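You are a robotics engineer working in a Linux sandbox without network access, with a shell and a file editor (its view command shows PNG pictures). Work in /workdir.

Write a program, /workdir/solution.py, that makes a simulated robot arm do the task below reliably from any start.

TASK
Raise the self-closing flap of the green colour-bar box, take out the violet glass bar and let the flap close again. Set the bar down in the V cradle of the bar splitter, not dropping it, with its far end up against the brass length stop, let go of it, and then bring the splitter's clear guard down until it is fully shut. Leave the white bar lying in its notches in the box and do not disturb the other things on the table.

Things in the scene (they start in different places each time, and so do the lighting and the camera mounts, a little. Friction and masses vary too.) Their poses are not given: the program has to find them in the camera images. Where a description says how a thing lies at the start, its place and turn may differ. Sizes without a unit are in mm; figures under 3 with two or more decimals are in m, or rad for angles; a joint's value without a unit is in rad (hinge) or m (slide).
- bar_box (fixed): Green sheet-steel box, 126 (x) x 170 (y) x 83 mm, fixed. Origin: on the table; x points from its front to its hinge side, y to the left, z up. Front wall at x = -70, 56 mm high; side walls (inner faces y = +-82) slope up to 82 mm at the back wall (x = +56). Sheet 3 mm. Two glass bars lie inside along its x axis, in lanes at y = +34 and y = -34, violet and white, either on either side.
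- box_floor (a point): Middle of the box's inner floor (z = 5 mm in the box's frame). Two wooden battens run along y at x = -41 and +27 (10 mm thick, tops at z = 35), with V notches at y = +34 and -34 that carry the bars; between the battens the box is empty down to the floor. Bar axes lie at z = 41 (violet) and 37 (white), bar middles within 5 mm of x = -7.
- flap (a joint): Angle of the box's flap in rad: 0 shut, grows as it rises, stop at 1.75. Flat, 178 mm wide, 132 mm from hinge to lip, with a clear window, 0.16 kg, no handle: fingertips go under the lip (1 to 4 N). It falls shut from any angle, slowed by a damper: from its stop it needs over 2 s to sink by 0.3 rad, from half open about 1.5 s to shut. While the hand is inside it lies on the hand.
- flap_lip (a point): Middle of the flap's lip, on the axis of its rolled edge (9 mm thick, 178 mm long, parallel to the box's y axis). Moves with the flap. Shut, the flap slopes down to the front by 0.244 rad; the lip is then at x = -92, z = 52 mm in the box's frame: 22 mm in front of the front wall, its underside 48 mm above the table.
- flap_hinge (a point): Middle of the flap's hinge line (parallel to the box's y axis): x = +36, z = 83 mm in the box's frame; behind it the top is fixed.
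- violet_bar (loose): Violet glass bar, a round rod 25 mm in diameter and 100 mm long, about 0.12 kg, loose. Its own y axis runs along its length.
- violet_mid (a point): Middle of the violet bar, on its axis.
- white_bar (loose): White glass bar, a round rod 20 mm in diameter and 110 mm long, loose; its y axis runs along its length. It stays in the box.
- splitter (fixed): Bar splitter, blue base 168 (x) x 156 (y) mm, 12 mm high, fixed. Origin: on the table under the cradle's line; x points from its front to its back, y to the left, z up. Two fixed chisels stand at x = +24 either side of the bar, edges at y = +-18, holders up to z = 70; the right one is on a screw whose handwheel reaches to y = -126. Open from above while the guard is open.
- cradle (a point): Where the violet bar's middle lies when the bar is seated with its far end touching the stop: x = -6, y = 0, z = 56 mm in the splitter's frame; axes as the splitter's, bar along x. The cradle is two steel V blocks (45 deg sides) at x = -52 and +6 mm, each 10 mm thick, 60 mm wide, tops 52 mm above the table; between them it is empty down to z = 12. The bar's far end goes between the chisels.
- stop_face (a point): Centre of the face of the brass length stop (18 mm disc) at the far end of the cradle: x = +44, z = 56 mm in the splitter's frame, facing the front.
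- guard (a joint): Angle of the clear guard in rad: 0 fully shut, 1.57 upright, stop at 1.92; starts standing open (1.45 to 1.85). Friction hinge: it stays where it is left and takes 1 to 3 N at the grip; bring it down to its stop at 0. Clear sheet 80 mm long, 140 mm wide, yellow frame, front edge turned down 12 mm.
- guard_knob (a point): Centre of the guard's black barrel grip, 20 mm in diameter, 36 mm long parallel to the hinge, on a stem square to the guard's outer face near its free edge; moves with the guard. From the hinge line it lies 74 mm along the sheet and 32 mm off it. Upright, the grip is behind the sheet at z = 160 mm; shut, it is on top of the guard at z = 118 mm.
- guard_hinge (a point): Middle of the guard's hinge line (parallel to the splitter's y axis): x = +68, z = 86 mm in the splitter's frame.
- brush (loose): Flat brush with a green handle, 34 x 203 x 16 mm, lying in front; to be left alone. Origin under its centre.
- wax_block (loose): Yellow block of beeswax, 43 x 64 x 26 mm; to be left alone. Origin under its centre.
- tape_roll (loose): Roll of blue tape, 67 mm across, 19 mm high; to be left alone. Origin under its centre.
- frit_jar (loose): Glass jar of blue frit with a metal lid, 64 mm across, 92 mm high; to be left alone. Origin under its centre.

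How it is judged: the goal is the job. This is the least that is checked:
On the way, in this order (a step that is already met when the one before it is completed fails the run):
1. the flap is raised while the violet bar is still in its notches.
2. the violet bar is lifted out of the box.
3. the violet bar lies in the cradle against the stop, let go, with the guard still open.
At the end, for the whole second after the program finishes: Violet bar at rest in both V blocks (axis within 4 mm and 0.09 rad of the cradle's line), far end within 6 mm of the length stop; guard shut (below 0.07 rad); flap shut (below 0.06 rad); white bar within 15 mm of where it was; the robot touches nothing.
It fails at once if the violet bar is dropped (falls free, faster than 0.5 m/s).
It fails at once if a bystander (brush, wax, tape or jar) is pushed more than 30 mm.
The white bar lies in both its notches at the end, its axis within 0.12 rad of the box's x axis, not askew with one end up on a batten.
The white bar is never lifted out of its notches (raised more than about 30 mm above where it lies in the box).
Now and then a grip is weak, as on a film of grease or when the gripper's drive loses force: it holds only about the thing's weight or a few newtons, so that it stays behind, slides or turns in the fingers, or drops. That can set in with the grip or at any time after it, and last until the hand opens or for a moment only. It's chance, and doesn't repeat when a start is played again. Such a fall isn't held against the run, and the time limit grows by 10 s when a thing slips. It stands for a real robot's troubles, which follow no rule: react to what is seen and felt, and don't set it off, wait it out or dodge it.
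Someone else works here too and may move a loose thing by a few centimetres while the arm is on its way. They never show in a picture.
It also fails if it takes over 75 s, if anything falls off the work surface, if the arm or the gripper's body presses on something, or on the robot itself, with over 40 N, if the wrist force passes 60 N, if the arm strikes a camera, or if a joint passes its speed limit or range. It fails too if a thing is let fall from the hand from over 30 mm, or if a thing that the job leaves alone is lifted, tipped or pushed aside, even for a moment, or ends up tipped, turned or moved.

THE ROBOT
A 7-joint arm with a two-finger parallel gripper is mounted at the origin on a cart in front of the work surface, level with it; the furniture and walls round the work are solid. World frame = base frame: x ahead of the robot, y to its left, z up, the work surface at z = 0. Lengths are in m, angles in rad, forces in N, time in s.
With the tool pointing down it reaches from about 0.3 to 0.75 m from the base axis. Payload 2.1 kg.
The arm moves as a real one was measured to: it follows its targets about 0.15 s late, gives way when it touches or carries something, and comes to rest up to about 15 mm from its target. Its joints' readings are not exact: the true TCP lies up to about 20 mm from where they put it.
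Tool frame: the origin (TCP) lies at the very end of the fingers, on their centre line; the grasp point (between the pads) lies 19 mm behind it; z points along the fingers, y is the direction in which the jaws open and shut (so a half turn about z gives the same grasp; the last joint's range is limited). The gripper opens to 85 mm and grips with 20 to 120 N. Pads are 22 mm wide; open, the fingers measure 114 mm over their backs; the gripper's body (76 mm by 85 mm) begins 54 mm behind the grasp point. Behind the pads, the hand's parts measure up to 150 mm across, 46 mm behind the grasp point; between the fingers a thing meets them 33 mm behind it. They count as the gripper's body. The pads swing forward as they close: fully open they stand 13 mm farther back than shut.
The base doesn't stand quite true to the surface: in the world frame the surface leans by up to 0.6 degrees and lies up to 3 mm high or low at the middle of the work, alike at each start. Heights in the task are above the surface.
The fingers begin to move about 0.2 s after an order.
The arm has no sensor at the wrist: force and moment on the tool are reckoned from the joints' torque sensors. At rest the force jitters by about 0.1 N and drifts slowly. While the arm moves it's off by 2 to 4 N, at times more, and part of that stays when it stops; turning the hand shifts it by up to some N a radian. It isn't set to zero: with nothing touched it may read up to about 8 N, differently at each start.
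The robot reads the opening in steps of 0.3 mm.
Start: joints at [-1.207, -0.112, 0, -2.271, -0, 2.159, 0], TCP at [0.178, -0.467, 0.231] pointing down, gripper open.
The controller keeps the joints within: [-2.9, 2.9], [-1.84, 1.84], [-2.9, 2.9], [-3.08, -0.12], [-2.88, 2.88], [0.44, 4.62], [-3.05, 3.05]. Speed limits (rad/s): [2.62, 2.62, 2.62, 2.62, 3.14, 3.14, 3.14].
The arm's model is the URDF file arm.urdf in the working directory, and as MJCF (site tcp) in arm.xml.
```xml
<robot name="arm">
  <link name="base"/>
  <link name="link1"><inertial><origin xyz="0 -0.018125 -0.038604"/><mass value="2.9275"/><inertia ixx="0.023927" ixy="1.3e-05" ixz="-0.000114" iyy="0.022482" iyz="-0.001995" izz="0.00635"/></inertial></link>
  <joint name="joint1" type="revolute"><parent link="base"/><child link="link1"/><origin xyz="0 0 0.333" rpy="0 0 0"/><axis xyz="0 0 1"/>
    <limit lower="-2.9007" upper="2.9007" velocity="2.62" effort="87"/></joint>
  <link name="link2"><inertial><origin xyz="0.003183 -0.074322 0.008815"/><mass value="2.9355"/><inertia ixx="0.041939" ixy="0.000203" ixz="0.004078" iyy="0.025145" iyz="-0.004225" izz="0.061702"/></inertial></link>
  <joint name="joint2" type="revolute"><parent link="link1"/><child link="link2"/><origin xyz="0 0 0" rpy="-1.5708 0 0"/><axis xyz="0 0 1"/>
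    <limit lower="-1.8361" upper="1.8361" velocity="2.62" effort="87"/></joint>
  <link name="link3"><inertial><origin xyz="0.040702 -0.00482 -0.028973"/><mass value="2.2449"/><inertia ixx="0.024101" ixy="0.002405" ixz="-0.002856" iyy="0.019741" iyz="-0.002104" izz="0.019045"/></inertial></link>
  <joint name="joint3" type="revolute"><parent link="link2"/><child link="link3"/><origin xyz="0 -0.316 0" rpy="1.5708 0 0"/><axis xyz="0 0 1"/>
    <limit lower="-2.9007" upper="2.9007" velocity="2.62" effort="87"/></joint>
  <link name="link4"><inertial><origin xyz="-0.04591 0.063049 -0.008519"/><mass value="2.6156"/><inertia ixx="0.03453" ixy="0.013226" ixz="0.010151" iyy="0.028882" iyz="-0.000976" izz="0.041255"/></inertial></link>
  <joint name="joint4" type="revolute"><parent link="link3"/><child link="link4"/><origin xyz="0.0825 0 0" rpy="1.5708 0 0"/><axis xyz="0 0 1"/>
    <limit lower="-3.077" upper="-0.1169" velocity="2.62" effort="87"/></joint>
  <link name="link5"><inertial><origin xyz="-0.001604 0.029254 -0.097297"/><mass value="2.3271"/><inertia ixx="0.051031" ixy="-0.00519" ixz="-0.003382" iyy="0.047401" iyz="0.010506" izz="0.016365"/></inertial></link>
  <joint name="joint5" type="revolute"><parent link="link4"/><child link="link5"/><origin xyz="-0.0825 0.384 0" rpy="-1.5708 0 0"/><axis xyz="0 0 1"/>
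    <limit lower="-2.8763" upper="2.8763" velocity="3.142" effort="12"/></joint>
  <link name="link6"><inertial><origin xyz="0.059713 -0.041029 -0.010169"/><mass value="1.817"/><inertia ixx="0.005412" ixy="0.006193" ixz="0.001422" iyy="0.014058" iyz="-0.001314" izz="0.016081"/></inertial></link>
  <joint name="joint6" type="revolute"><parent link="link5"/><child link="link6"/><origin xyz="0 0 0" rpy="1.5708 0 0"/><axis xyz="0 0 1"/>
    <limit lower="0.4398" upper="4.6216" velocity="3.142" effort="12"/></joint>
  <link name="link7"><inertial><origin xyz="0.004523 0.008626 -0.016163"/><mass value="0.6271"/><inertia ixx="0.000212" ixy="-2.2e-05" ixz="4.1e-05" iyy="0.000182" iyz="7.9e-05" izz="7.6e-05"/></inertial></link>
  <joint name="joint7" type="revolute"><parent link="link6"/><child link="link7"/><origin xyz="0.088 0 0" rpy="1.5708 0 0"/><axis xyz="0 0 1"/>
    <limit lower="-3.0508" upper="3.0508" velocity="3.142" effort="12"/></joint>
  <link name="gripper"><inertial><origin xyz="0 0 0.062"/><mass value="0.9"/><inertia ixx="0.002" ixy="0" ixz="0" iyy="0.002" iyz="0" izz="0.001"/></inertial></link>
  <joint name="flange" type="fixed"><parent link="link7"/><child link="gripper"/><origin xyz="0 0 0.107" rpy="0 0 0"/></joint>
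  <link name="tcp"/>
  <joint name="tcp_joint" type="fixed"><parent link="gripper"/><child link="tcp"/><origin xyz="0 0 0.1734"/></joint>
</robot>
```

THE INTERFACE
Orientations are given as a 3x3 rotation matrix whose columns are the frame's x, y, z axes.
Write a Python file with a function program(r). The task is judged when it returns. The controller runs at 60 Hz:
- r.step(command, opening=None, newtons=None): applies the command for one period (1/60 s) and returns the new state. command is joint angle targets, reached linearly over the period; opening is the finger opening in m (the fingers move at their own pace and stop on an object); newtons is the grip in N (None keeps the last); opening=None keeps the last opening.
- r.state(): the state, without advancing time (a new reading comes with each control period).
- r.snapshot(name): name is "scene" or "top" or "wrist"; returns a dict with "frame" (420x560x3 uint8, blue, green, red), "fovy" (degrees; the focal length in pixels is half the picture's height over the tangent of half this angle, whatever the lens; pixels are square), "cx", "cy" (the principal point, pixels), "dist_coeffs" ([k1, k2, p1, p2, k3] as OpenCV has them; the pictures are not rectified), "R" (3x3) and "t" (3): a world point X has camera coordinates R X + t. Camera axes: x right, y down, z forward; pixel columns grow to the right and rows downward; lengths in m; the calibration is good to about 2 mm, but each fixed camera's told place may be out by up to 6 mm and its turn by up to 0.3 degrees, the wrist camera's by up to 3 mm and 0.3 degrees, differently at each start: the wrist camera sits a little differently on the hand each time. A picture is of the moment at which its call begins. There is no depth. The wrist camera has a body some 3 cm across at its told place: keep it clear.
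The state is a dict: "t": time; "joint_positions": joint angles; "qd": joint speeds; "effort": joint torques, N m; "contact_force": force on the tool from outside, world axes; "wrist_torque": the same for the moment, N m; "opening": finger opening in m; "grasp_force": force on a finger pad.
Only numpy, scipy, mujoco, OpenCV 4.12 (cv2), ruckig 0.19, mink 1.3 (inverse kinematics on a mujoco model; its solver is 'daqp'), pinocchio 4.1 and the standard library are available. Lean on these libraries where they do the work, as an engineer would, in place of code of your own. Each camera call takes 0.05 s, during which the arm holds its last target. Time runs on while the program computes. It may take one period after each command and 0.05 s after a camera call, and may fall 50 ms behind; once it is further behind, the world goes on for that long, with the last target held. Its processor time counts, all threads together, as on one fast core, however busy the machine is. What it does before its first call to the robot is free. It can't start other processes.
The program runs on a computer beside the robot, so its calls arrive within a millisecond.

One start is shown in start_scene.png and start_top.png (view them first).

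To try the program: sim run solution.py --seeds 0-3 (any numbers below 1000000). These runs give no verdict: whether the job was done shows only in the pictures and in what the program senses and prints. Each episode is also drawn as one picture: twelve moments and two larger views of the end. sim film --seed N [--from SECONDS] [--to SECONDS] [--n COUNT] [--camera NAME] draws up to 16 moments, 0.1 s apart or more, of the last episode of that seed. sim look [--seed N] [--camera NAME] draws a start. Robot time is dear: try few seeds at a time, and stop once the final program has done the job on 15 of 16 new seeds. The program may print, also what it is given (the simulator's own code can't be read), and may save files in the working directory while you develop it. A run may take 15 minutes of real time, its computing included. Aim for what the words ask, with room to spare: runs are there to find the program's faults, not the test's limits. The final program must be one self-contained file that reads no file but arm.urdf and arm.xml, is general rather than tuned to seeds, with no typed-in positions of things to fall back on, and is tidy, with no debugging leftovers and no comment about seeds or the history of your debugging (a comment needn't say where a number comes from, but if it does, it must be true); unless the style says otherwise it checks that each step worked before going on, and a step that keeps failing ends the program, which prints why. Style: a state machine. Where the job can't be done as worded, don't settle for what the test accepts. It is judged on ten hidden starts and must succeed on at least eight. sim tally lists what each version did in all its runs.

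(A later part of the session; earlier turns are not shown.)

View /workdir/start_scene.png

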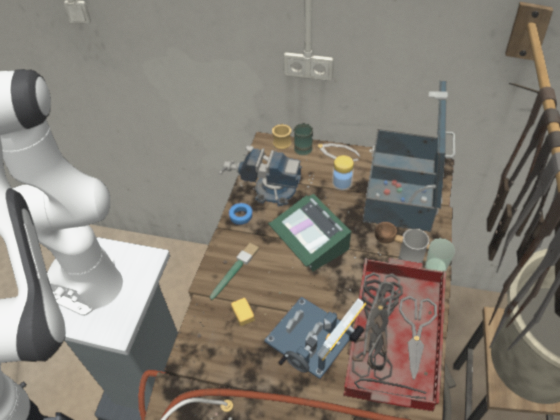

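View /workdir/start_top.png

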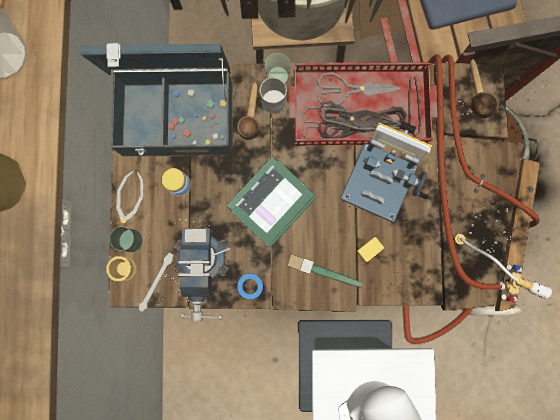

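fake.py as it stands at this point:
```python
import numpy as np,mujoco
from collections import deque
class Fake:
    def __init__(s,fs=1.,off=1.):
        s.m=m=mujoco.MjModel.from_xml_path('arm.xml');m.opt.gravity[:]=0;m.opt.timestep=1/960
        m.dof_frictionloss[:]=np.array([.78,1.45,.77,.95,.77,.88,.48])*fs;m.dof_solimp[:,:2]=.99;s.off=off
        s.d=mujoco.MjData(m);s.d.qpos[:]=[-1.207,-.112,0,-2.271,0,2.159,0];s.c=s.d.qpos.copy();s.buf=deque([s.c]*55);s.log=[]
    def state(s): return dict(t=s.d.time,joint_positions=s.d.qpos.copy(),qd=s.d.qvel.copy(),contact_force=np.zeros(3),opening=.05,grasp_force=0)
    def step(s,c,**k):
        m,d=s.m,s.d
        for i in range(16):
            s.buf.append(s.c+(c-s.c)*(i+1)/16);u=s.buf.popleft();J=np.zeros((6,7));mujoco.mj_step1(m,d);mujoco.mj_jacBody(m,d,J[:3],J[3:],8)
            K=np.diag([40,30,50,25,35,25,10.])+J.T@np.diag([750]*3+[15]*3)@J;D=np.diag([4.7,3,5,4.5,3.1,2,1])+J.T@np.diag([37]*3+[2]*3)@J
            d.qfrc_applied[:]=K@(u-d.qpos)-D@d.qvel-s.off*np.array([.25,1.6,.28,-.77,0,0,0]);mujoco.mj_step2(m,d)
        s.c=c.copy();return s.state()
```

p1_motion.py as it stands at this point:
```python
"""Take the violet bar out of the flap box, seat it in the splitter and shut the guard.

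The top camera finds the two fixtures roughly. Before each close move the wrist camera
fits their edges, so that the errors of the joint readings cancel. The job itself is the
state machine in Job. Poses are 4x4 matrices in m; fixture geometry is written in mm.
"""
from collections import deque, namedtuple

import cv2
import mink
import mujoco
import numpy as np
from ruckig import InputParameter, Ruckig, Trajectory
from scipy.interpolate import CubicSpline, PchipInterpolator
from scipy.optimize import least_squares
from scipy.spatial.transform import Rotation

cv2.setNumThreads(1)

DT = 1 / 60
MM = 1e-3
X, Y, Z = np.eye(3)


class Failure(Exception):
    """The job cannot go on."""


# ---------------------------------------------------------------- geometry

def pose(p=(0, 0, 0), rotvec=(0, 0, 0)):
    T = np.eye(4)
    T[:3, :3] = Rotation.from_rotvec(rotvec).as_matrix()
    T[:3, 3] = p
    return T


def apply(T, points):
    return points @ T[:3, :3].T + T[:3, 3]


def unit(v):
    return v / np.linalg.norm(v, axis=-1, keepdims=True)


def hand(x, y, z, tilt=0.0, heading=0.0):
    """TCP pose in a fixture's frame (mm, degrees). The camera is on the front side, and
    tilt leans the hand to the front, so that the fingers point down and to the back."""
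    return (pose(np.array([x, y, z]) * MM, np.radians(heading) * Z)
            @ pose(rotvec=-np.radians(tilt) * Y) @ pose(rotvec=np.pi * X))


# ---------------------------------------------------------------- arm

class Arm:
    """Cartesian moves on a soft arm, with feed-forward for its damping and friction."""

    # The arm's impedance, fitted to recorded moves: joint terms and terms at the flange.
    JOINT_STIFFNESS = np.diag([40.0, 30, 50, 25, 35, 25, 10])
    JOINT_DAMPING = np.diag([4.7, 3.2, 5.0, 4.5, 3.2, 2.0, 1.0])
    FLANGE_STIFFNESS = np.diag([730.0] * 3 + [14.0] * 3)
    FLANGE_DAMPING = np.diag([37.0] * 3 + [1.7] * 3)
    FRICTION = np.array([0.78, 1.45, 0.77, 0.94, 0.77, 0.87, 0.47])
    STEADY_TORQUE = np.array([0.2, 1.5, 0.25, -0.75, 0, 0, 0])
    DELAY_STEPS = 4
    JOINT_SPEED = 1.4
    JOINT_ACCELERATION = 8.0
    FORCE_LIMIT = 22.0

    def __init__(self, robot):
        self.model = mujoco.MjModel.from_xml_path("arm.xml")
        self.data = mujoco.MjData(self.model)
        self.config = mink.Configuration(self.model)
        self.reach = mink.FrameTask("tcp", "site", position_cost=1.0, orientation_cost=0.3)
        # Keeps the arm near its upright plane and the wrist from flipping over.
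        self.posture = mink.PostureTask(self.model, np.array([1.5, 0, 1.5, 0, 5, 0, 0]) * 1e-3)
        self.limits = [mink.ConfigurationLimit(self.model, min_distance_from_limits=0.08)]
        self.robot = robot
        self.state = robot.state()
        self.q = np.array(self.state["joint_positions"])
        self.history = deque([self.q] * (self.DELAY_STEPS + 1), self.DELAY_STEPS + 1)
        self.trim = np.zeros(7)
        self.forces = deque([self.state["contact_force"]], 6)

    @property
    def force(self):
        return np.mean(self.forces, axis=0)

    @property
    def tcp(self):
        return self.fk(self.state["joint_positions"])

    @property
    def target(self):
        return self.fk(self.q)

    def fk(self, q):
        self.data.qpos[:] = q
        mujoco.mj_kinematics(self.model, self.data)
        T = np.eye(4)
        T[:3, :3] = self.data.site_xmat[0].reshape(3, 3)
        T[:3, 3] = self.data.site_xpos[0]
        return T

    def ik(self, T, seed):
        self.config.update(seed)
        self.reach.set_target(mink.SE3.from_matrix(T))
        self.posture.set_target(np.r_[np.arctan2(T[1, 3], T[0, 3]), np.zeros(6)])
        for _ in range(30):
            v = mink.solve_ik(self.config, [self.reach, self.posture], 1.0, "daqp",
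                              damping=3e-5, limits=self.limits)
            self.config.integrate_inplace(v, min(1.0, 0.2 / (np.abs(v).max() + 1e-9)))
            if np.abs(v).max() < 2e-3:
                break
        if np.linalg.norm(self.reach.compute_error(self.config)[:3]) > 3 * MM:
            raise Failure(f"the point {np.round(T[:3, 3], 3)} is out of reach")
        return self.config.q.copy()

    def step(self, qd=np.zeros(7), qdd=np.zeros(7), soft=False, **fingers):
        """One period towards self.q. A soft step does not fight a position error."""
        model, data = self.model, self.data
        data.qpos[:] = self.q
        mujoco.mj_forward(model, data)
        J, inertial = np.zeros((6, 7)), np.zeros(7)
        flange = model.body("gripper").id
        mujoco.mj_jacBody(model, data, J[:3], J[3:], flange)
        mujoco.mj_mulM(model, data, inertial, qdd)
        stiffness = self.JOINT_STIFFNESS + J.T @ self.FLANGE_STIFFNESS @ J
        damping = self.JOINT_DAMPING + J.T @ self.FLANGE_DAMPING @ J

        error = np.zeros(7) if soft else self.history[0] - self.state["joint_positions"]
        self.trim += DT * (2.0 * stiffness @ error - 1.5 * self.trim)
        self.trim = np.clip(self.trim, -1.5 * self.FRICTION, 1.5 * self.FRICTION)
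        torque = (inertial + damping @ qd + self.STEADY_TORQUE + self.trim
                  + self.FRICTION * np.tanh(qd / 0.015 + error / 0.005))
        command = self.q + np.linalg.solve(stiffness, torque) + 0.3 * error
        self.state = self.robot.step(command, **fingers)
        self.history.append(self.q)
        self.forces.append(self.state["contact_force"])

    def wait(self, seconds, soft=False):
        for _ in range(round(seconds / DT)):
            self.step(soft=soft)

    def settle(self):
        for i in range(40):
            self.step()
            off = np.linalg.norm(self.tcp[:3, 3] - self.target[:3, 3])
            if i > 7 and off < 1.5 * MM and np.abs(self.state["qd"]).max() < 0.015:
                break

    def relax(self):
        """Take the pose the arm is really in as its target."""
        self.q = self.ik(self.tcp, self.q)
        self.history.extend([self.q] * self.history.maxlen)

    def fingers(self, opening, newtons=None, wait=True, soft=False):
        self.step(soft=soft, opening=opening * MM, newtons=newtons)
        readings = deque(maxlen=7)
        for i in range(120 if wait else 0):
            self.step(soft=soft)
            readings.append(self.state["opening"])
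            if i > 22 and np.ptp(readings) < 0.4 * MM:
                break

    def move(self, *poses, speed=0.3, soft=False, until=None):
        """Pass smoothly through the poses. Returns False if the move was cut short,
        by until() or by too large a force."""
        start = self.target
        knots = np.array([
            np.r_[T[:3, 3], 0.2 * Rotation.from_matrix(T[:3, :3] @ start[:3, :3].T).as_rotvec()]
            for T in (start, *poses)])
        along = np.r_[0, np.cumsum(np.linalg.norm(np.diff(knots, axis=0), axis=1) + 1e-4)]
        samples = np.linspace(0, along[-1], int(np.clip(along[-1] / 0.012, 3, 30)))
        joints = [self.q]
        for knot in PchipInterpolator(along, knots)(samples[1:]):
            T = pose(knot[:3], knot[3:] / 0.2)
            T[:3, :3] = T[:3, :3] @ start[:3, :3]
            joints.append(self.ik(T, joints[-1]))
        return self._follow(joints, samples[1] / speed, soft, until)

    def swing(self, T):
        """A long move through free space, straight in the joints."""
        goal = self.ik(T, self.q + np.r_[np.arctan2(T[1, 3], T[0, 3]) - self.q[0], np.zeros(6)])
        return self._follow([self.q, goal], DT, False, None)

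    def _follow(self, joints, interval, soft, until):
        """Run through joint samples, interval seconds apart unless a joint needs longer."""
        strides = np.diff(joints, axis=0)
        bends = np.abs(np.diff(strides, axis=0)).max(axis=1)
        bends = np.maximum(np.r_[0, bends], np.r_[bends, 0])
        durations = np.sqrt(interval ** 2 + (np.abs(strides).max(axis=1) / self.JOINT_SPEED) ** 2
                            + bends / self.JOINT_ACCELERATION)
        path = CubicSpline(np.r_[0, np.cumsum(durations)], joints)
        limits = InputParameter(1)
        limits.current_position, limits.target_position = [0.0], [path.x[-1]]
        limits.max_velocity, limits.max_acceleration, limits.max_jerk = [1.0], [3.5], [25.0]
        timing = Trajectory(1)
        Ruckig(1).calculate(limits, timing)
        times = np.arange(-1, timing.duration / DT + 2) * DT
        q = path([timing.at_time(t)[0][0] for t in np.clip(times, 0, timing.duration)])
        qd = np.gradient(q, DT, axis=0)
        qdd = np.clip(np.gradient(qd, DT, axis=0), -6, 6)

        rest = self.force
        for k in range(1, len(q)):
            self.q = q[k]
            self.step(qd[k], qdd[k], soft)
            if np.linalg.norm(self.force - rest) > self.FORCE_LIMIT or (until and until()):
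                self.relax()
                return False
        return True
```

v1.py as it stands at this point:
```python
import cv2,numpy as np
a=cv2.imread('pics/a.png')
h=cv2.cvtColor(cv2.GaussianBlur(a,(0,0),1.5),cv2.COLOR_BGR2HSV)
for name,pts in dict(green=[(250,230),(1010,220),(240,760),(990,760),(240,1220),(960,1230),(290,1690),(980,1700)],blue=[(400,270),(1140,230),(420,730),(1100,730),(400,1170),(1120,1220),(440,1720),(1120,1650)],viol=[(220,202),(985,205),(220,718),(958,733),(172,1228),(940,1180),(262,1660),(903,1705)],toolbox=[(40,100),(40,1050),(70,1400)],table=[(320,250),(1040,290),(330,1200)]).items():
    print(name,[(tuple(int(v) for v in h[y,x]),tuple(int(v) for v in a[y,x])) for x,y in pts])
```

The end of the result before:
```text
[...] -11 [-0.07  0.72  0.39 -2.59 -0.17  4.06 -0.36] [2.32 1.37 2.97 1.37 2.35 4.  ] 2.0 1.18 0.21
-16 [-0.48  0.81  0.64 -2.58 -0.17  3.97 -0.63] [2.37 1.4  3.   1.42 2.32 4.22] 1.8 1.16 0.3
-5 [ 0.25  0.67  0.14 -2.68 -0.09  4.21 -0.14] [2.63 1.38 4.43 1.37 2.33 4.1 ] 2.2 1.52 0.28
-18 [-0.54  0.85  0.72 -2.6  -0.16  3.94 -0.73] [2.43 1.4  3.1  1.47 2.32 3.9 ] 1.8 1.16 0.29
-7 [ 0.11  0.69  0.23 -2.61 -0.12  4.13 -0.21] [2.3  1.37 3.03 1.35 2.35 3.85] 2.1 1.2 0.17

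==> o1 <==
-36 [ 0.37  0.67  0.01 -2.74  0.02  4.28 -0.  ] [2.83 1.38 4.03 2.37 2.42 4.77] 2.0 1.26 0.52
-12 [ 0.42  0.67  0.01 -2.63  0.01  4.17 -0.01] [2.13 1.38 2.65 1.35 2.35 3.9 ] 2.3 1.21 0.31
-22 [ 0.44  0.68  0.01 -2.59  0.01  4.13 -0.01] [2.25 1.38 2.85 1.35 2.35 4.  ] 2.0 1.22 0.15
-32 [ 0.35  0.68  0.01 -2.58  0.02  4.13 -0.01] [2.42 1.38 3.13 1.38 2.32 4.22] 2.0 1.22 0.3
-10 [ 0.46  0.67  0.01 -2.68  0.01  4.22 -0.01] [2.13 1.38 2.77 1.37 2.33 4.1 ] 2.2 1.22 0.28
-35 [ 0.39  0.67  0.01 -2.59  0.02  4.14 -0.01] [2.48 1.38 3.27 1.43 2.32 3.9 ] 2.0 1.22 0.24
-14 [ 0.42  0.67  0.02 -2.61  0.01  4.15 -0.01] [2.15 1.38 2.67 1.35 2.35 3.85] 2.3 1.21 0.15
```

```bash
cd /workdir; python3 - <<'E'
s=open('p1_motion.py').read()
a=s.index("def hand(");b=s.index("# ---------------------------------------------------------------- arm")
s=s[:a]+'''def pitched(x, y, z, pitch=0.0):
    """A pose in a fixture's frame (mm), its front end raised by pitch degrees."""
    return pose(np.array([x, y, z]) * MM, np.radians(pitch) * Y)


def hand(x, y, z, tilt=0.0, heading=0.0):
    """TCP pose in a fixture's frame (mm, degrees), with the camera on the front side.
    tilt leans the hand to the front, so that the fingers point down and to the back;
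    heading skews them sideways until they point that way when seen from above."""
    skew = np.arctan(np.sin(np.radians(tilt)) * np.tan(np.radians(heading)))
    return pitched(x, y, z, -tilt) @ pose(rotvec=(np.pi + skew) * X)


def local(frame, T):
    return np.linalg.inv(frame) @ T


def along(centre, axis):
    """The pose at centre whose x is axis and whose y is level."""
    T = pose(centre)
    side = unit(np.cross(Z, axis))
    T[:3, :3] = np.column_stack([axis, side, np.cross(axis, side)])
    return T


'''+s[b:]
s=s.replace("along = np.r_","length = np.r_").replace("along[-1]","length[-1]").replace("PchipInterpolator(along","PchipInterpolator(length")
open('p1_motion.py','w').write(s)
E
cat > p2_vision.py <<'E'


# ---------------------------------------------------------------- vision

# Weights on blue, green and red that make a colour stand out from wood, steel and white.
GREEN = np.array([-0.5, 1.0, -0.5])
BLUE = np.array([1.0, 0.0, -1.0])
VIOLET = np.array([0.5, -1.0, 0.5])
YELLOW = np.array([-1.0, 0.5, 0.5])
GREY = np.full(3, 1 / 3)

FINGER_ROW = 248    # the fingers fill much of the wrist picture below this row


class View:
    """One picture with its calibration."""

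    def __init__(self, shot):
        self.image = shot["frame"]
        self.focal = self.image.shape[0] / 2 / np.tan(np.radians(shot["fovy"]) / 2)
        self.centre = np.array([shot["cx"], shot["cy"]])
        self.distortion = np.array(shot["dist_coeffs"], float)
        self.R, self.t = np.array(shot["R"]), np.array(shot["t"])
        self.eye = -self.R.T @ self.t

    def project(self, points):
        p = points @ self.R.T + self.t
        xy = p[..., :2] / p[..., 2:]
        r2 = (xy ** 2).sum(axis=-1, keepdims=True)
        k1, k2, _, _, k3 = self.distortion
        return self.focal * xy * (1 + r2 * (k1 + r2 * (k2 + r2 * k3))) + self.centre

    def on_level(self, pixels, height):
        """Where the pixels' rays meet the horizontal plane at height."""
        xy = ((pixels - self.centre) / self.focal).reshape(-1, 1, 2)
        xy = cv2.undistortPoints(xy, np.eye(3), self.distortion).reshape(-1, 2)
        rays = np.c_[xy, np.ones(len(xy))] @ self.R
        return self.eye + rays * (height - self.eye[2]) / rays[:, 2:]

    def colours(self, pixels):
        """Colours at a two-dimensional array of pixel positions."""
        return cv2.remap(self.image, pixels.astype(np.float32), None, cv2.INTER_LINEAR)


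def find_fixture(top, height, layers):
    """Rough pose of a fixture that faces the robot, by template matching in a plan view.
    A layer is an HSV range and rectangles (x from, x to, half width, weight) in mm."""
    cell = 4 * MM
    xs, ys = np.meshgrid(np.arange(0.25, 0.85, cell), np.arange(-0.6, 0.6, cell))
    plan = top.colours(top.project(np.dstack([xs, ys, np.full_like(xs, height)])))
    plan = cv2.cvtColor(plan, cv2.COLOR_BGR2HSV)
    masks = [np.float32(cv2.inRange(plan, low, high) > 0) for low, high, _ in layers]
    u, v = np.mgrid[-35:36, -35:36][::-1] * cell / MM
    candidates = []
    for yaw in np.radians(np.arange(-88, 89, 4)):
        x, y = np.cos(yaw) * u + np.sin(yaw) * v, np.cos(yaw) * v - np.sin(yaw) * u
        score = 0
        for mask, (_, _, rectangles) in zip(masks, layers):
            template = np.zeros(x.shape, np.float32)
            for x0, x1, half_width, weight in rectangles:
                template[(x > x0) & (x < x1) & (np.abs(y) < half_width)] = weight
            template /= template[template > 0].sum() * len(layers)
            score = score + cv2.filter2D(mask, -1, template, borderType=cv2.BORDER_CONSTANT)
        best = score.argmax()
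        candidates.append((score.flat[best], xs.flat[best], ys.flat[best], yaw))
    score, x, y, yaw = max(candidates)
    return pose((x, y, 0), yaw * Z) if score > 0.4 else None


# Points on edges, the edges' directions, the side on which the colour lies, and for a
# rounded edge the radius by which its outline stands off these points.
Edges = namedtuple("Edges", "points directions inward radii")


def edge(a, b, inward, radius=0.0, count=10):
    points = np.linspace(a, b, count) * MM
    return Edges(points, np.tile(unit(points[-1] - points[0]), (count, 1)),
                 np.tile(inward, (count, 1)), np.full(count, radius * MM))


def ring(centre, radius, count=10):
    angles = np.linspace(0, 2 * np.pi, count, endpoint=False)
    outward = np.outer(np.cos(angles), X) + np.outer(np.sin(angles), Y)
    return Edges((centre + radius * outward) * MM, np.cross(Z, outward), outward, np.zeros(count))


def joined(*edges):
    return Edges(*map(np.concatenate, zip(*edges)))


def fit_edges(view, edges, colour, guess, reach):
    """Refine a fixture's pose on its coloured edges, which are sought up to reach pixels
    from where guess puts them. Returns None if too few of them are found."""
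    spread = np.array([0.02] * 3 + [0.012, 0.012, 0.05])
    change = np.zeros(6)

    def placed(change):
        return guess @ pose(change[:3], change[3:])

    for span in (reach, max(reach // 2, 4), 4, 3):
        T = placed(change)
        pixels = view.project(apply(T, edges.points))
        tangents = view.project(apply(T, edges.points + MM * edges.directions)) - pixels
        normals = unit(tangents[:, ::-1] * [1, -1])
        inward = view.project(apply(T, edges.points + MM * edges.inward)) - pixels
        normals *= np.sign((normals * inward).sum(axis=1, keepdims=True))
        stand_off = view.focal * edges.radii / (apply(T, edges.points) @ view.R[2] + view.t[2])
        outline = pixels - stand_off[:, None] * normals

        offsets = np.arange(-span - 2, span + 2.1, 0.5)
        profiles = view.colours(outline[:, None] + offsets[:, None] * normals[:, None]) @ colour
        profiles = cv2.GaussianBlur(profiles, (5, 1), 1.2)
        steps, offsets = profiles[:, 4:] - profiles[:, :-4], offsets[2:-2]
        rows = np.arange(len(steps))
        peak = (steps * (1 - 0.4 * np.abs(offsets) / span))[:, 2:-2].argmax(axis=1) + 2
        around = peak[:, None] + np.arange(-2, 3)
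        weights = np.clip(steps[rows[:, None], around], 1e-3, None) ** 2
        shift = (weights * offsets[around]).sum(axis=1) / weights.sum(axis=1)
        found = pixels + shift[:, None] * normals
        in_view = np.all((outline > 4) & (outline < [view.image.shape[1] - 4, FINGER_ROW]), axis=1)
        used = in_view & (steps[rows, peak] > 6)
        if used.sum() < 25:
            return None

        def misfit(change):
            gaps = view.project(apply(placed(change), edges.points[used])) - found[used]
            return (gaps * normals[used]).sum(axis=1)

        change = least_squares(lambda c: np.r_[misfit(c), c / spread], change, x_scale=spread,
                               loss="soft_l1" if span > 4 else "cauchy", f_scale=0.8, max_nfev=15).x
    agreeing = (np.abs(misfit(change)) < 1.5).sum()
    return placed(change) if agreeing > 0.6 * in_view.sum() else None


# ---------------------------------------------------------------- the box

BOX_LOOKS = [((50, 35, 40), (88, 255, 255), [(-112, 72, 108, -1), (-96, 56, 89, 1), (-68, 36, 68, -0.5)]),
             ((0, 0, 190), (180, 50, 255), [(10, 36, 68, -1), (-68, 0, 68, 1)])]
FLAP_HINGE = np.array([36.0, 0, 83])
FLAP_LENGTH = 132
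FLAP_SHUT = -14.0   # the flap's slope in degrees, front end up being positive
LANE = 34


def on_flap(distance, y, slope=FLAP_SHUT, above=1.5):
    """The point of the flap's outer face at distance from the hinge, in mm."""
    s, c = np.sin(np.radians(slope)), np.cos(np.radians(slope))
    return FLAP_HINGE + distance * np.array([-c, 0, s]) + above * np.array([s, 0, c]) + y * Y


FLAP_EDGES = joined(
    edge(on_flap(103.5, -62), on_flap(103.5, 62), -X, count=14),
    edge(on_flap(41, -62), on_flap(41, 62), X),
    *[edge(on_flap(46, 67.5 * s), on_flap(99, 67.5 * s), s * Y) for s in (-1, 1)],
    *[edge(on_flap(30, 89 * s), on_flap(124, 89 * s), -s * Y, count=14) for s in (-1, 1)])
BOX_FROM_ABOVE = joined(FLAP_EDGES, edge((-92, -84, 52), (-92, 84, 52), X, radius=4.5, count=20))
BOX_FROM_FRONT = joined(
    FLAP_EDGES, edge((-70, -80, 0), (-70, 80, 0), Z, count=20),
    *[edge((-70, 85 * s, 4), (-70, 85 * s, 34), -s * Y, count=8) for s in (-1, 1)])


# ---------------------------------------------------------------- the splitter

SPLITTER_LOOKS = [((90, 22, 75), (115, 120, 255), [(-112, 36, 98, -1), (-88, 36, 78, 1)])]
SPLITTER_EDGES = joined(
    edge((-85, -72, 3), (-85, 68, 3), X, radius=3, count=20),
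    edge((-80, -77, 9), (0, -77, 9), Y, radius=3, count=14),
    edge((-80, 73, 9), (0, 73, 9), -Y, radius=3, count=14),
    ring((-76, -69, 13), 8.3), ring((-76, 65, 13), 8.3),
    *[edge((-47, 16 * s, 50.6), (-47, 26 * s, 40.6), X, count=5) for s in (-1, 1)],
    *[edge((11, 3 * s, 41.3), (11, 12 * s, 50.3), X, count=4) for s in (-1, 1)])
GUARD_HINGE = np.array([68.0, 0, 86])
CRADLE = np.array([-6.0, 0, 56])


def on_guard(angle, distance, above, y=0.0):
    """The point at distance along the guard's sheet and above its outer face, in mm."""
    s, c = np.sin(angle), np.cos(angle)
    return GUARD_HINGE + distance * np.array([-c, 0, s]) + above * np.array([s, 0, c]) + y * Y


# ---------------------------------------------------------------- the violet bar

BAR_RADIUS = 12.5 * MM
BAR_LENGTH = 100 * MM


def violet_blob(view, min_area):
    """Mask of the largest violet patch in the picture, or None."""
    image = cv2.GaussianBlur(view.image, (3, 3), 0).astype(np.float32)
    blue, green, red = cv2.split(image)
    strength = np.minimum(blue, red) - green
    count, labels, stats, _ = cv2.connectedComponentsWithStats(np.uint8(strength > 7))
    if count < 2 or stats[1:, cv2.CC_STAT_AREA].max() < min_area:
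        return None
    blob = labels == 1 + stats[1:, cv2.CC_STAT_AREA].argmax()
    return np.uint8(blob & (strength > 0.4 * np.median(strength[blob])))


def fit_bar(view, guess, spread):
    """Fit the bar's outline to the violet patch. The bar's pose has x along its axis;
    spread is how far guess is trusted in x, y, z (mm), pitch and yaw (degrees)."""
    blob = violet_blob(view, 300)
    if blob is None:
        return None
    contours, _ = cv2.findContours(blob, cv2.RETR_EXTERNAL, cv2.CHAIN_APPROX_NONE)
    border = max(contours, key=len)[::2, 0].astype(float)
    angles = np.linspace(0, 2 * np.pi, 24, endpoint=False)
    rim = BAR_RADIUS * (np.outer(np.cos(angles), Y) + np.outer(np.sin(angles), Z))
    rims = np.r_[rim - BAR_LENGTH / 2 * X, rim + BAR_LENGTH / 2 * X]
    spread = np.r_[np.array(spread[:3]) * MM, np.radians(spread[3:])]

    def placed(change):
        return guess @ pose(change[:3], (0, *change[3:]))

    def outside(change):
        corners = view.project(apply(placed(change), rims))
        corners = corners[cv2.convexHull(np.float32(corners), returnPoints=False)[:, 0]]
        normals = unit((np.roll(corners, -1, axis=0) - corners)[:, ::-1] * [1, -1])
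        return (border @ normals.T - (corners * normals).sum(axis=1)).max(axis=1) + 0.5

    def misfit(change, slack):
        # Border points deep inside the outline belong to whatever hides the bar there.
        gaps = outside(change)
        return np.r_[np.where(gaps > 0, gaps, slack * np.tanh(gaps / slack)), 4 * change / spread]

    change = np.zeros(5)
    for slack in (8.0, 1.5):
        change = least_squares(misfit, change, args=(slack,), x_scale=spread, max_nfev=25).x
    gaps = outside(change)
    return placed(change) if np.mean(np.abs(gaps) < 2) > 0.35 and np.mean(gaps > 3) < 0.05 else None
E
cat > dv.py <<'E'
exec(open('p1_motion.py').read()+open('p2_vision.py').read())
import glob,pickle,time
np.set_printoptions(precision=2,suppress=True,linewidth=170)
def desc(T): return None if T is None else np.r_[T[:3,3]*1000,np.degrees(Rotation.from_matrix(T[:3,:3]).as_rotvec())].round(1)
def draw(v,pts,K=2,im=None,col=(0,0,255)):
    if im is None: im=cv2.resize(v.image,None,fx=K,fy=K,interpolation=cv2.INTER_CUBIC)
    for p in v.project(pts): cv2.circle(im,tuple(np.int32(((p+.5)*K-.5)*16)),20,col,-1,cv2.LINE_AA,4)
    return im
an=np.linspace(0,6.28,24);rim=.0125*(np.outer(np.cos(an),Y)+np.outer(np.sin(an),Z));RIMS=np.r_[rim-.05*X,rim+.05*X]
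E
cat > t.py <<'E'
from dv import *
ims=[]
for f in sorted(glob.glob('data/p1_*')):
    d=pickle.load(open(f,'rb'));top=View(d['top'])
    B=find_fixture(top,.07,BOX_LOOKS);S=find_fixture(top,.012,SPLITTER_LOOKS);print(desc(B),desc(S))
    for (n,w,*_),(E,col,G) in zip(d['v'],[(SPLITTER_EDGES,BLUE,S)]*3+[(BOX_FROM_ABOVE,GREEN,B)]*2+[(BOX_FROM_FRONT,GREEN,B)]):
        v=View(w);t=time.time();T=fit_edges(v,E,col,G,32);print(n,desc(T),round(time.time()-t,3))
        im=draw(v,apply(G if T is None else T,E.points))
        if n in('b_hi','b_mid'):
            t=time.time();b=fit_bar(v,T@pitched(-7,-34,41),(10,5,2,2,3));print('  bar',desc(local(T,b)),time.time()-t);draw(v,apply(b,RIMS),im=im,col=(255,0,0))
        ims.append(im[60:760,200:920])
cv2.imwrite('pics/a.png',np.vstack([np.hstack(ims[i:i+3]) for i in (0,3)]))
E
python3 t.py
```

View /workdir/pics/a.png

```text
[550. 324.   0.   0.   0.  44.] [566. -40.   0.   0.   0. -16.]
s_hi [580.2 -53.7   8.5  -0.4  -0.6 -16.6] 0.049
s_mid [578.6 -44.7  11.7  -1.   -1.3 -16.3] 0.035
s_lo [577.3 -39.9  12.5  -0.5  -1.4 -16.1] 0.036
b_hi [566.6 318.8  12.8  -0.6  -2.1  43.1] 0.039
  bar [ -5.9 -34.1  40.7  -0.   -0.1  -0.1] 0.05527687072753906
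b_mid [563.2 320.   12.   -1.   -1.5  43.2] 0.043
  bar [ -5.6 -34.2  40.4  -0.   -0.2  -0.1] 0.03859686851501465
b_lo [549.7 316.5   9.6  -0.2  -0.2  43.8] 0.031
[586. 268.   0.   0.   0.  52.] [586. -40.   0.   0.   0. -28.]
s_hi None 0.054
s_mid [603.7 -56.   11.2  -0.5  -1.3 -26.7] 0.04
s_lo [602.5 -51.   12.   -0.3  -1.3 -26.4] 0.054
b_hi [608.4 253.3  11.7  -1.2  -1.3  53.2] 0.045
  bar [ -4.8 -32.9  40.9  -0.   -0.   -0.1] 0.040712594985961914
b_mid [605.5 254.9  11.2  -1.1  -0.8  53.5] 0.049
  bar [ -5.4 -34.4  40.3   0.   -0.2  -0.1] 0.05475020408630371
b_lo [594.4 250.9   8.6  -0.2  -0.2  54.1] 0.032
```

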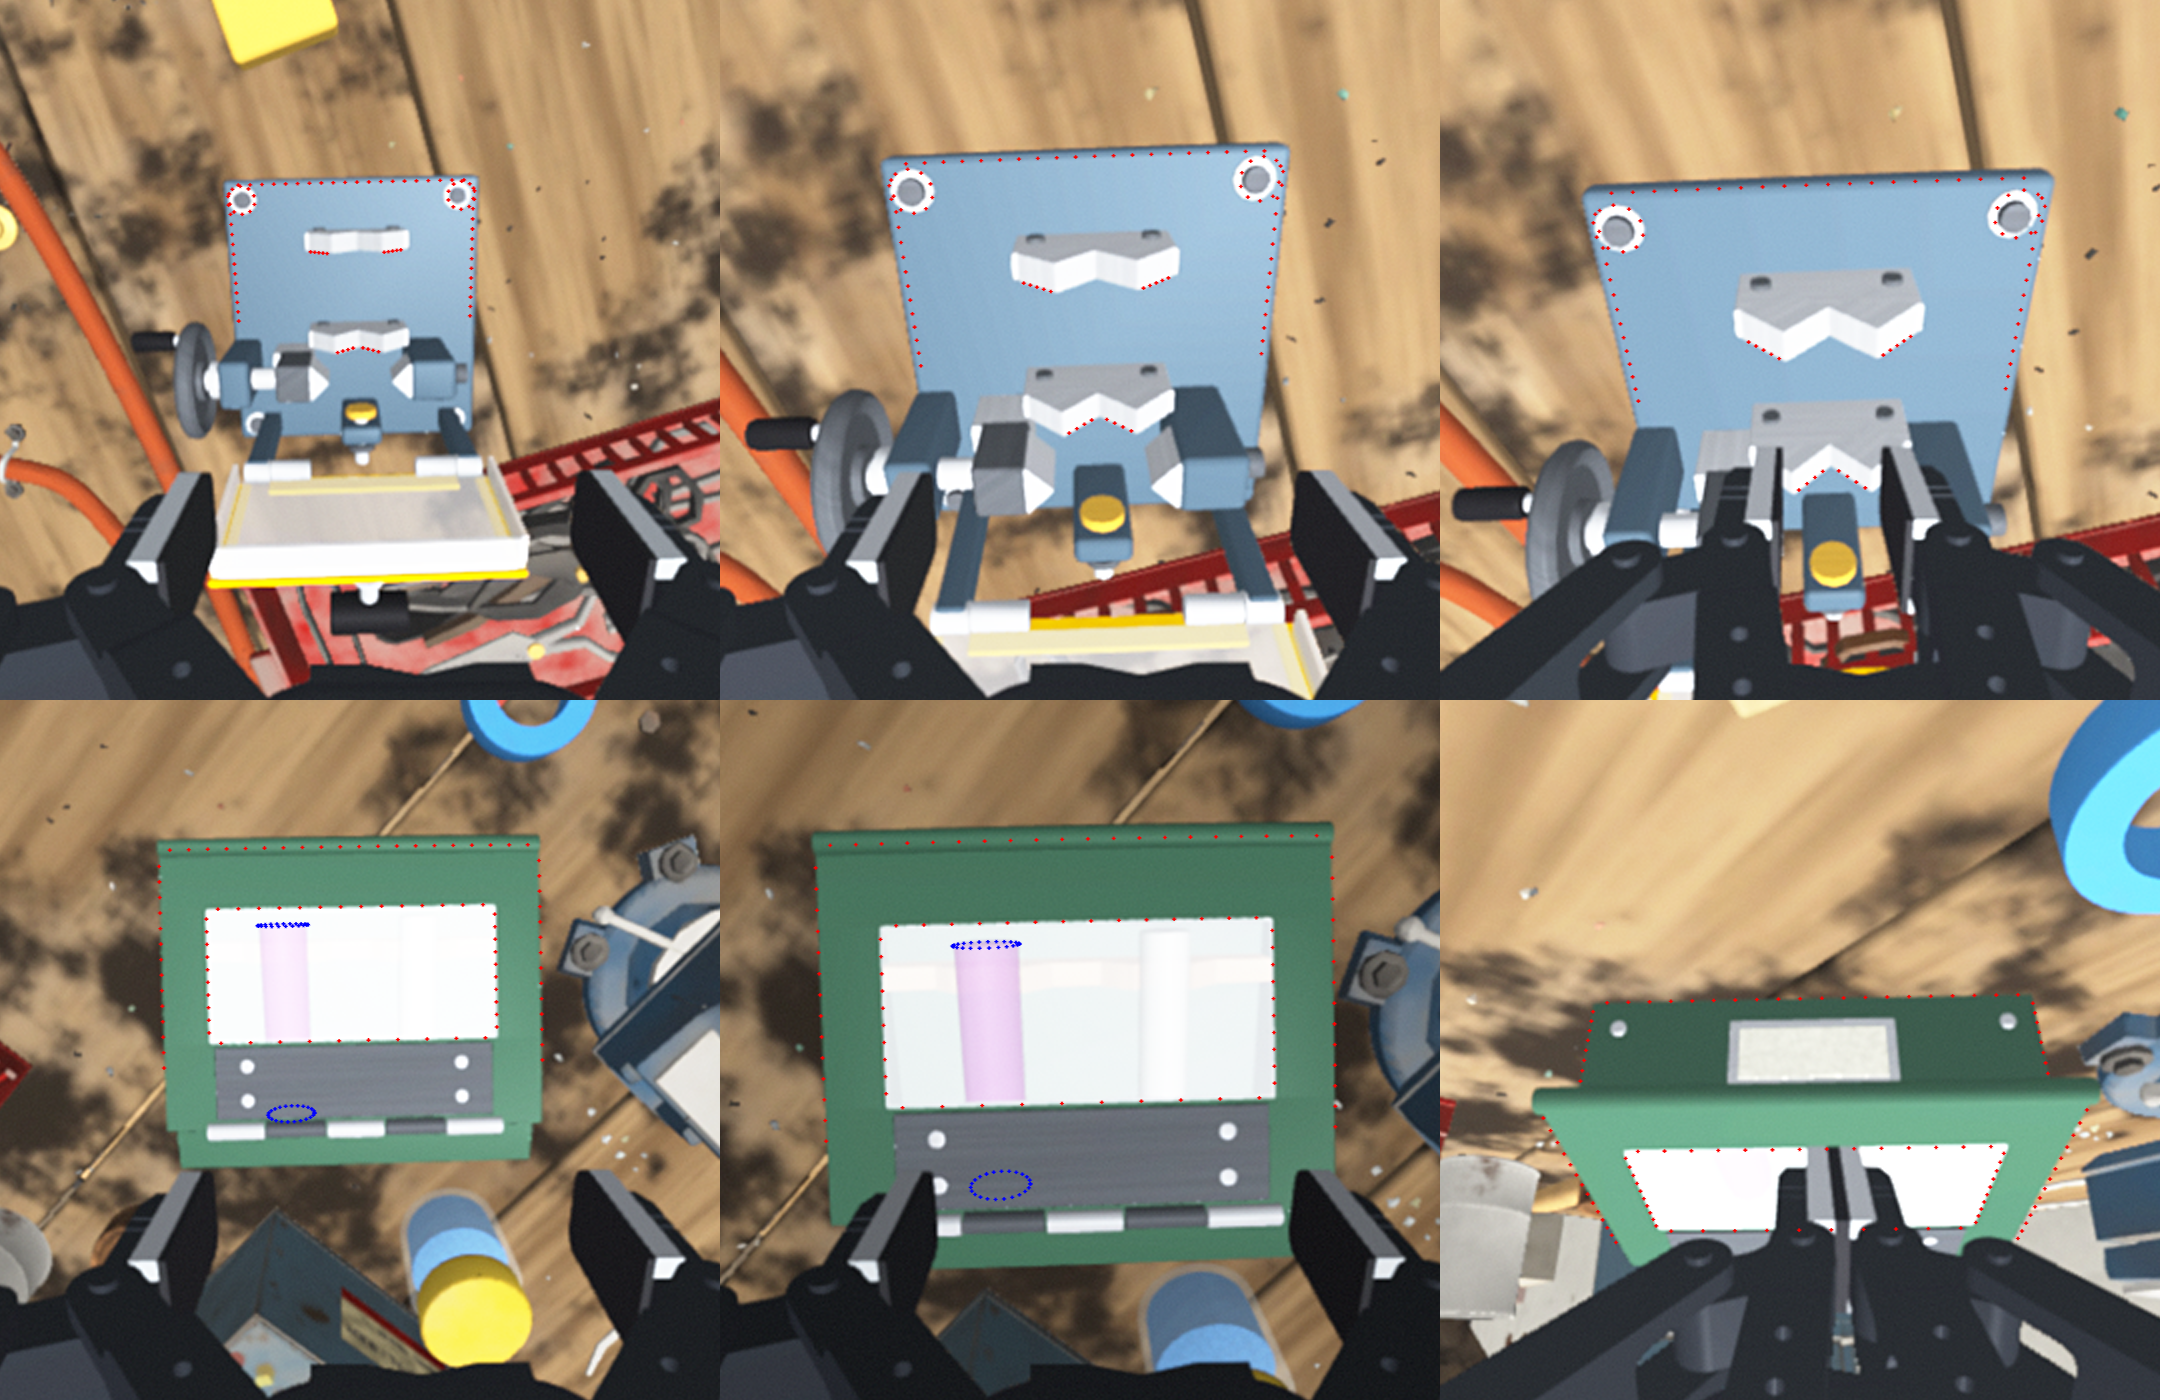

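```bash
cd /workdir; python3 - <<'E'
s=open('p2_vision.py').read()
s=s.replace("ring((-76, -69, 13), 8.3), ring((-76, 65, 13), 8.3)","ring((-76, -68, 13), 8.5), ring((-76, 64, 13), 8.5)")
s=s.replace("for span in (reach, max(reach // 2, 4), 4, 3):","for stage, span in enumerate((reach, 9, 5, 3)):")
a=s.index("        peak = (steps");b=s.index("        found = ")
s=s[:a]+'''        if stage == 0:
            # All points vote for one common shift of the picture.
            shifts = np.mgrid[-span:span + 1:2, -span:span + 1:2].reshape(2, -1).T
            shifts = shifts[np.linalg.norm(shifts, axis=1) <= span]
            votes = cv2.dilate(np.clip(steps, 0, 25), np.ones((1, 9)))
            peaks = np.rint(2 * (shifts @ normals.T + span)).astype(int)
            peak = peaks[votes[rows, peaks].sum(axis=1).argmax()]
            shift, strength = offsets[peak], votes[rows, peak]
        else:
            peak = (steps * (1 - 0.4 * np.abs(offsets) / span))[:, 2:-2].argmax(axis=1) + 2
            around = peak[:, None] + np.arange(-2, 3)
            weights = np.clip(steps[rows[:, None], around], 1e-3, None) ** 2
            shift = (weights * offsets[around]).sum(axis=1) / weights.sum(axis=1)
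            strength = steps[rows, peak]
'''+s[b:]
s=s.replace("used = in_view & (steps[rows, peak] > 6)","used = in_view & (strength > 6)").replace('if span > 4 else','if stage < 2 else')
open('p2_vision.py','w').write(s)
E
cat > t.py <<'E'
from dv import *
from fake import Fake
a=Arm(Fake());obs=[]
for k,f in enumerate(sorted(glob.glob('data/p1_*'))):
    d=pickle.load(open(f,'rb'));top=View(d['top'])
    B=find_fixture(top,.07,BOX_LOOKS);S=find_fixture(top,.012,SPLITTER_LOOKS)
    for (n,w,st,*_),(E,col,G) in zip(d['v'],[(SPLITTER_EDGES,BLUE,S)]*3+[(BOX_FROM_ABOVE,GREEN,B)]*2+[(BOX_FROM_FRONT,GREEN,B)]):
        v=View(w);t=time.time();T=fit_edges(v,E,col,G,44);print(n,desc(T),round(time.time()-t,3))
        obs.append((k,n[0]=='b',st['joint_positions'],local(a.fk(st['joint_positions']),T),G))
def res(x):
    r=[]
    for k,o,q,L,G in obs:
        T=a.fk(q+x[:7])@pose(x[7+6*k:10+6*k],x[10+6*k:13+6*k])@L
        p=x[19+3*(2*k+o):][:3];W=pose(rotvec=(*x[31:33],0))@G@pose((p[0],p[1],x[33]),p[2]*Z)
        e=desc(local(W,T)@np.eye(4)) if 0 else np.r_[1000*local(W,T)[:3,3],np.degrees(Rotation.from_matrix(local(W,T)[:3,:3]).as_rotvec())*2]
        r.append(e)
    return np.array(r)
sg=np.r_[[.015]*7,([.002]*3+[.003]*3)*2,[.005,.005,.05]*4,.006,.006,.005]
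s=least_squares(lambda x:np.r_[res(x).ravel(),x/sg],np.zeros(34),x_scale=sg);print(s.x*1000);print(res(s.x))
E
python3 t.py
```

```text
s_hi [580.2 -53.8   8.7  -0.2  -0.7 -16.6] 0.05
s_mid [578.5 -44.8  11.8  -0.7  -1.3 -16.2] 0.047
s_lo [577.1 -40.   12.6  -0.3  -1.3 -15.9] 0.04
b_hi [566.7 318.8  12.8  -0.7  -2.2  43.1] 0.039
b_mid [563.3 320.1  12.1  -1.   -1.6  43.2] 0.04
b_lo [549.7 316.5   9.6  -0.2  -0.2  43.8] 0.042
s_hi [605.5 -64.7   8.5  -0.3  -1.2 -27.1] 0.05
s_mid [603.6 -56.1  11.3  -0.2  -1.3 -26.5] 0.042
s_lo [602.3 -51.   12.   -0.   -1.2 -26.3] 0.049
b_hi [608.5 253.3  11.7  -1.2  -1.3  53.2] 0.054
b_mid [605.8 255.   11.5  -1.2  -1.1  53.4] 0.039
b_lo [594.3 251.    8.6  -0.2  -0.1  54.2] 0.038
[  0.68   4.17  11.6   -4.35  23.33 -15.44  -7.62  -2.59   1.25   1.55   0.36  -1.37   0.01  -3.14  -0.89   0.88  -0.72  -0.81  -0.32  -1.26   4.79  -1.58  -2.26   3.71
  -6.11   6.38  -0.34  25.83  -3.33  -4.67  33.4    6.69   2.18   3.99]
[[-0.03 -0.22 -0.83  1.12  1.42  0.12]
 [ 0.    0.17  0.41 -0.76  0.05 -0.04]
 [-0.02  0.24  0.37 -0.73 -0.11 -0.08]
 [ 0.77 -0.04  0.11 -0.24 -0.92 -0.22]
 [-0.13  0.15 -0.57 -0.43  0.46 -0.27]
 [-0.73  0.04  0.53  0.31 -0.92  0.47]
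 [ 0.32 -0.06 -0.37  0.79  0.59  0.07]
 [ 0.04 -0.04  0.19 -0.13  0.13  0.05]
 [-0.1   0.08  0.27 -0.59 -0.05 -0.02]
 [ 0.34 -0.26 -0.22 -0.15  0.38 -0.36]
 [-0.15 -0.1  -0.35 -0.03  0.89 -0.44]
 [-0.33  0.17  0.62  0.8  -1.11  0.92]]
```

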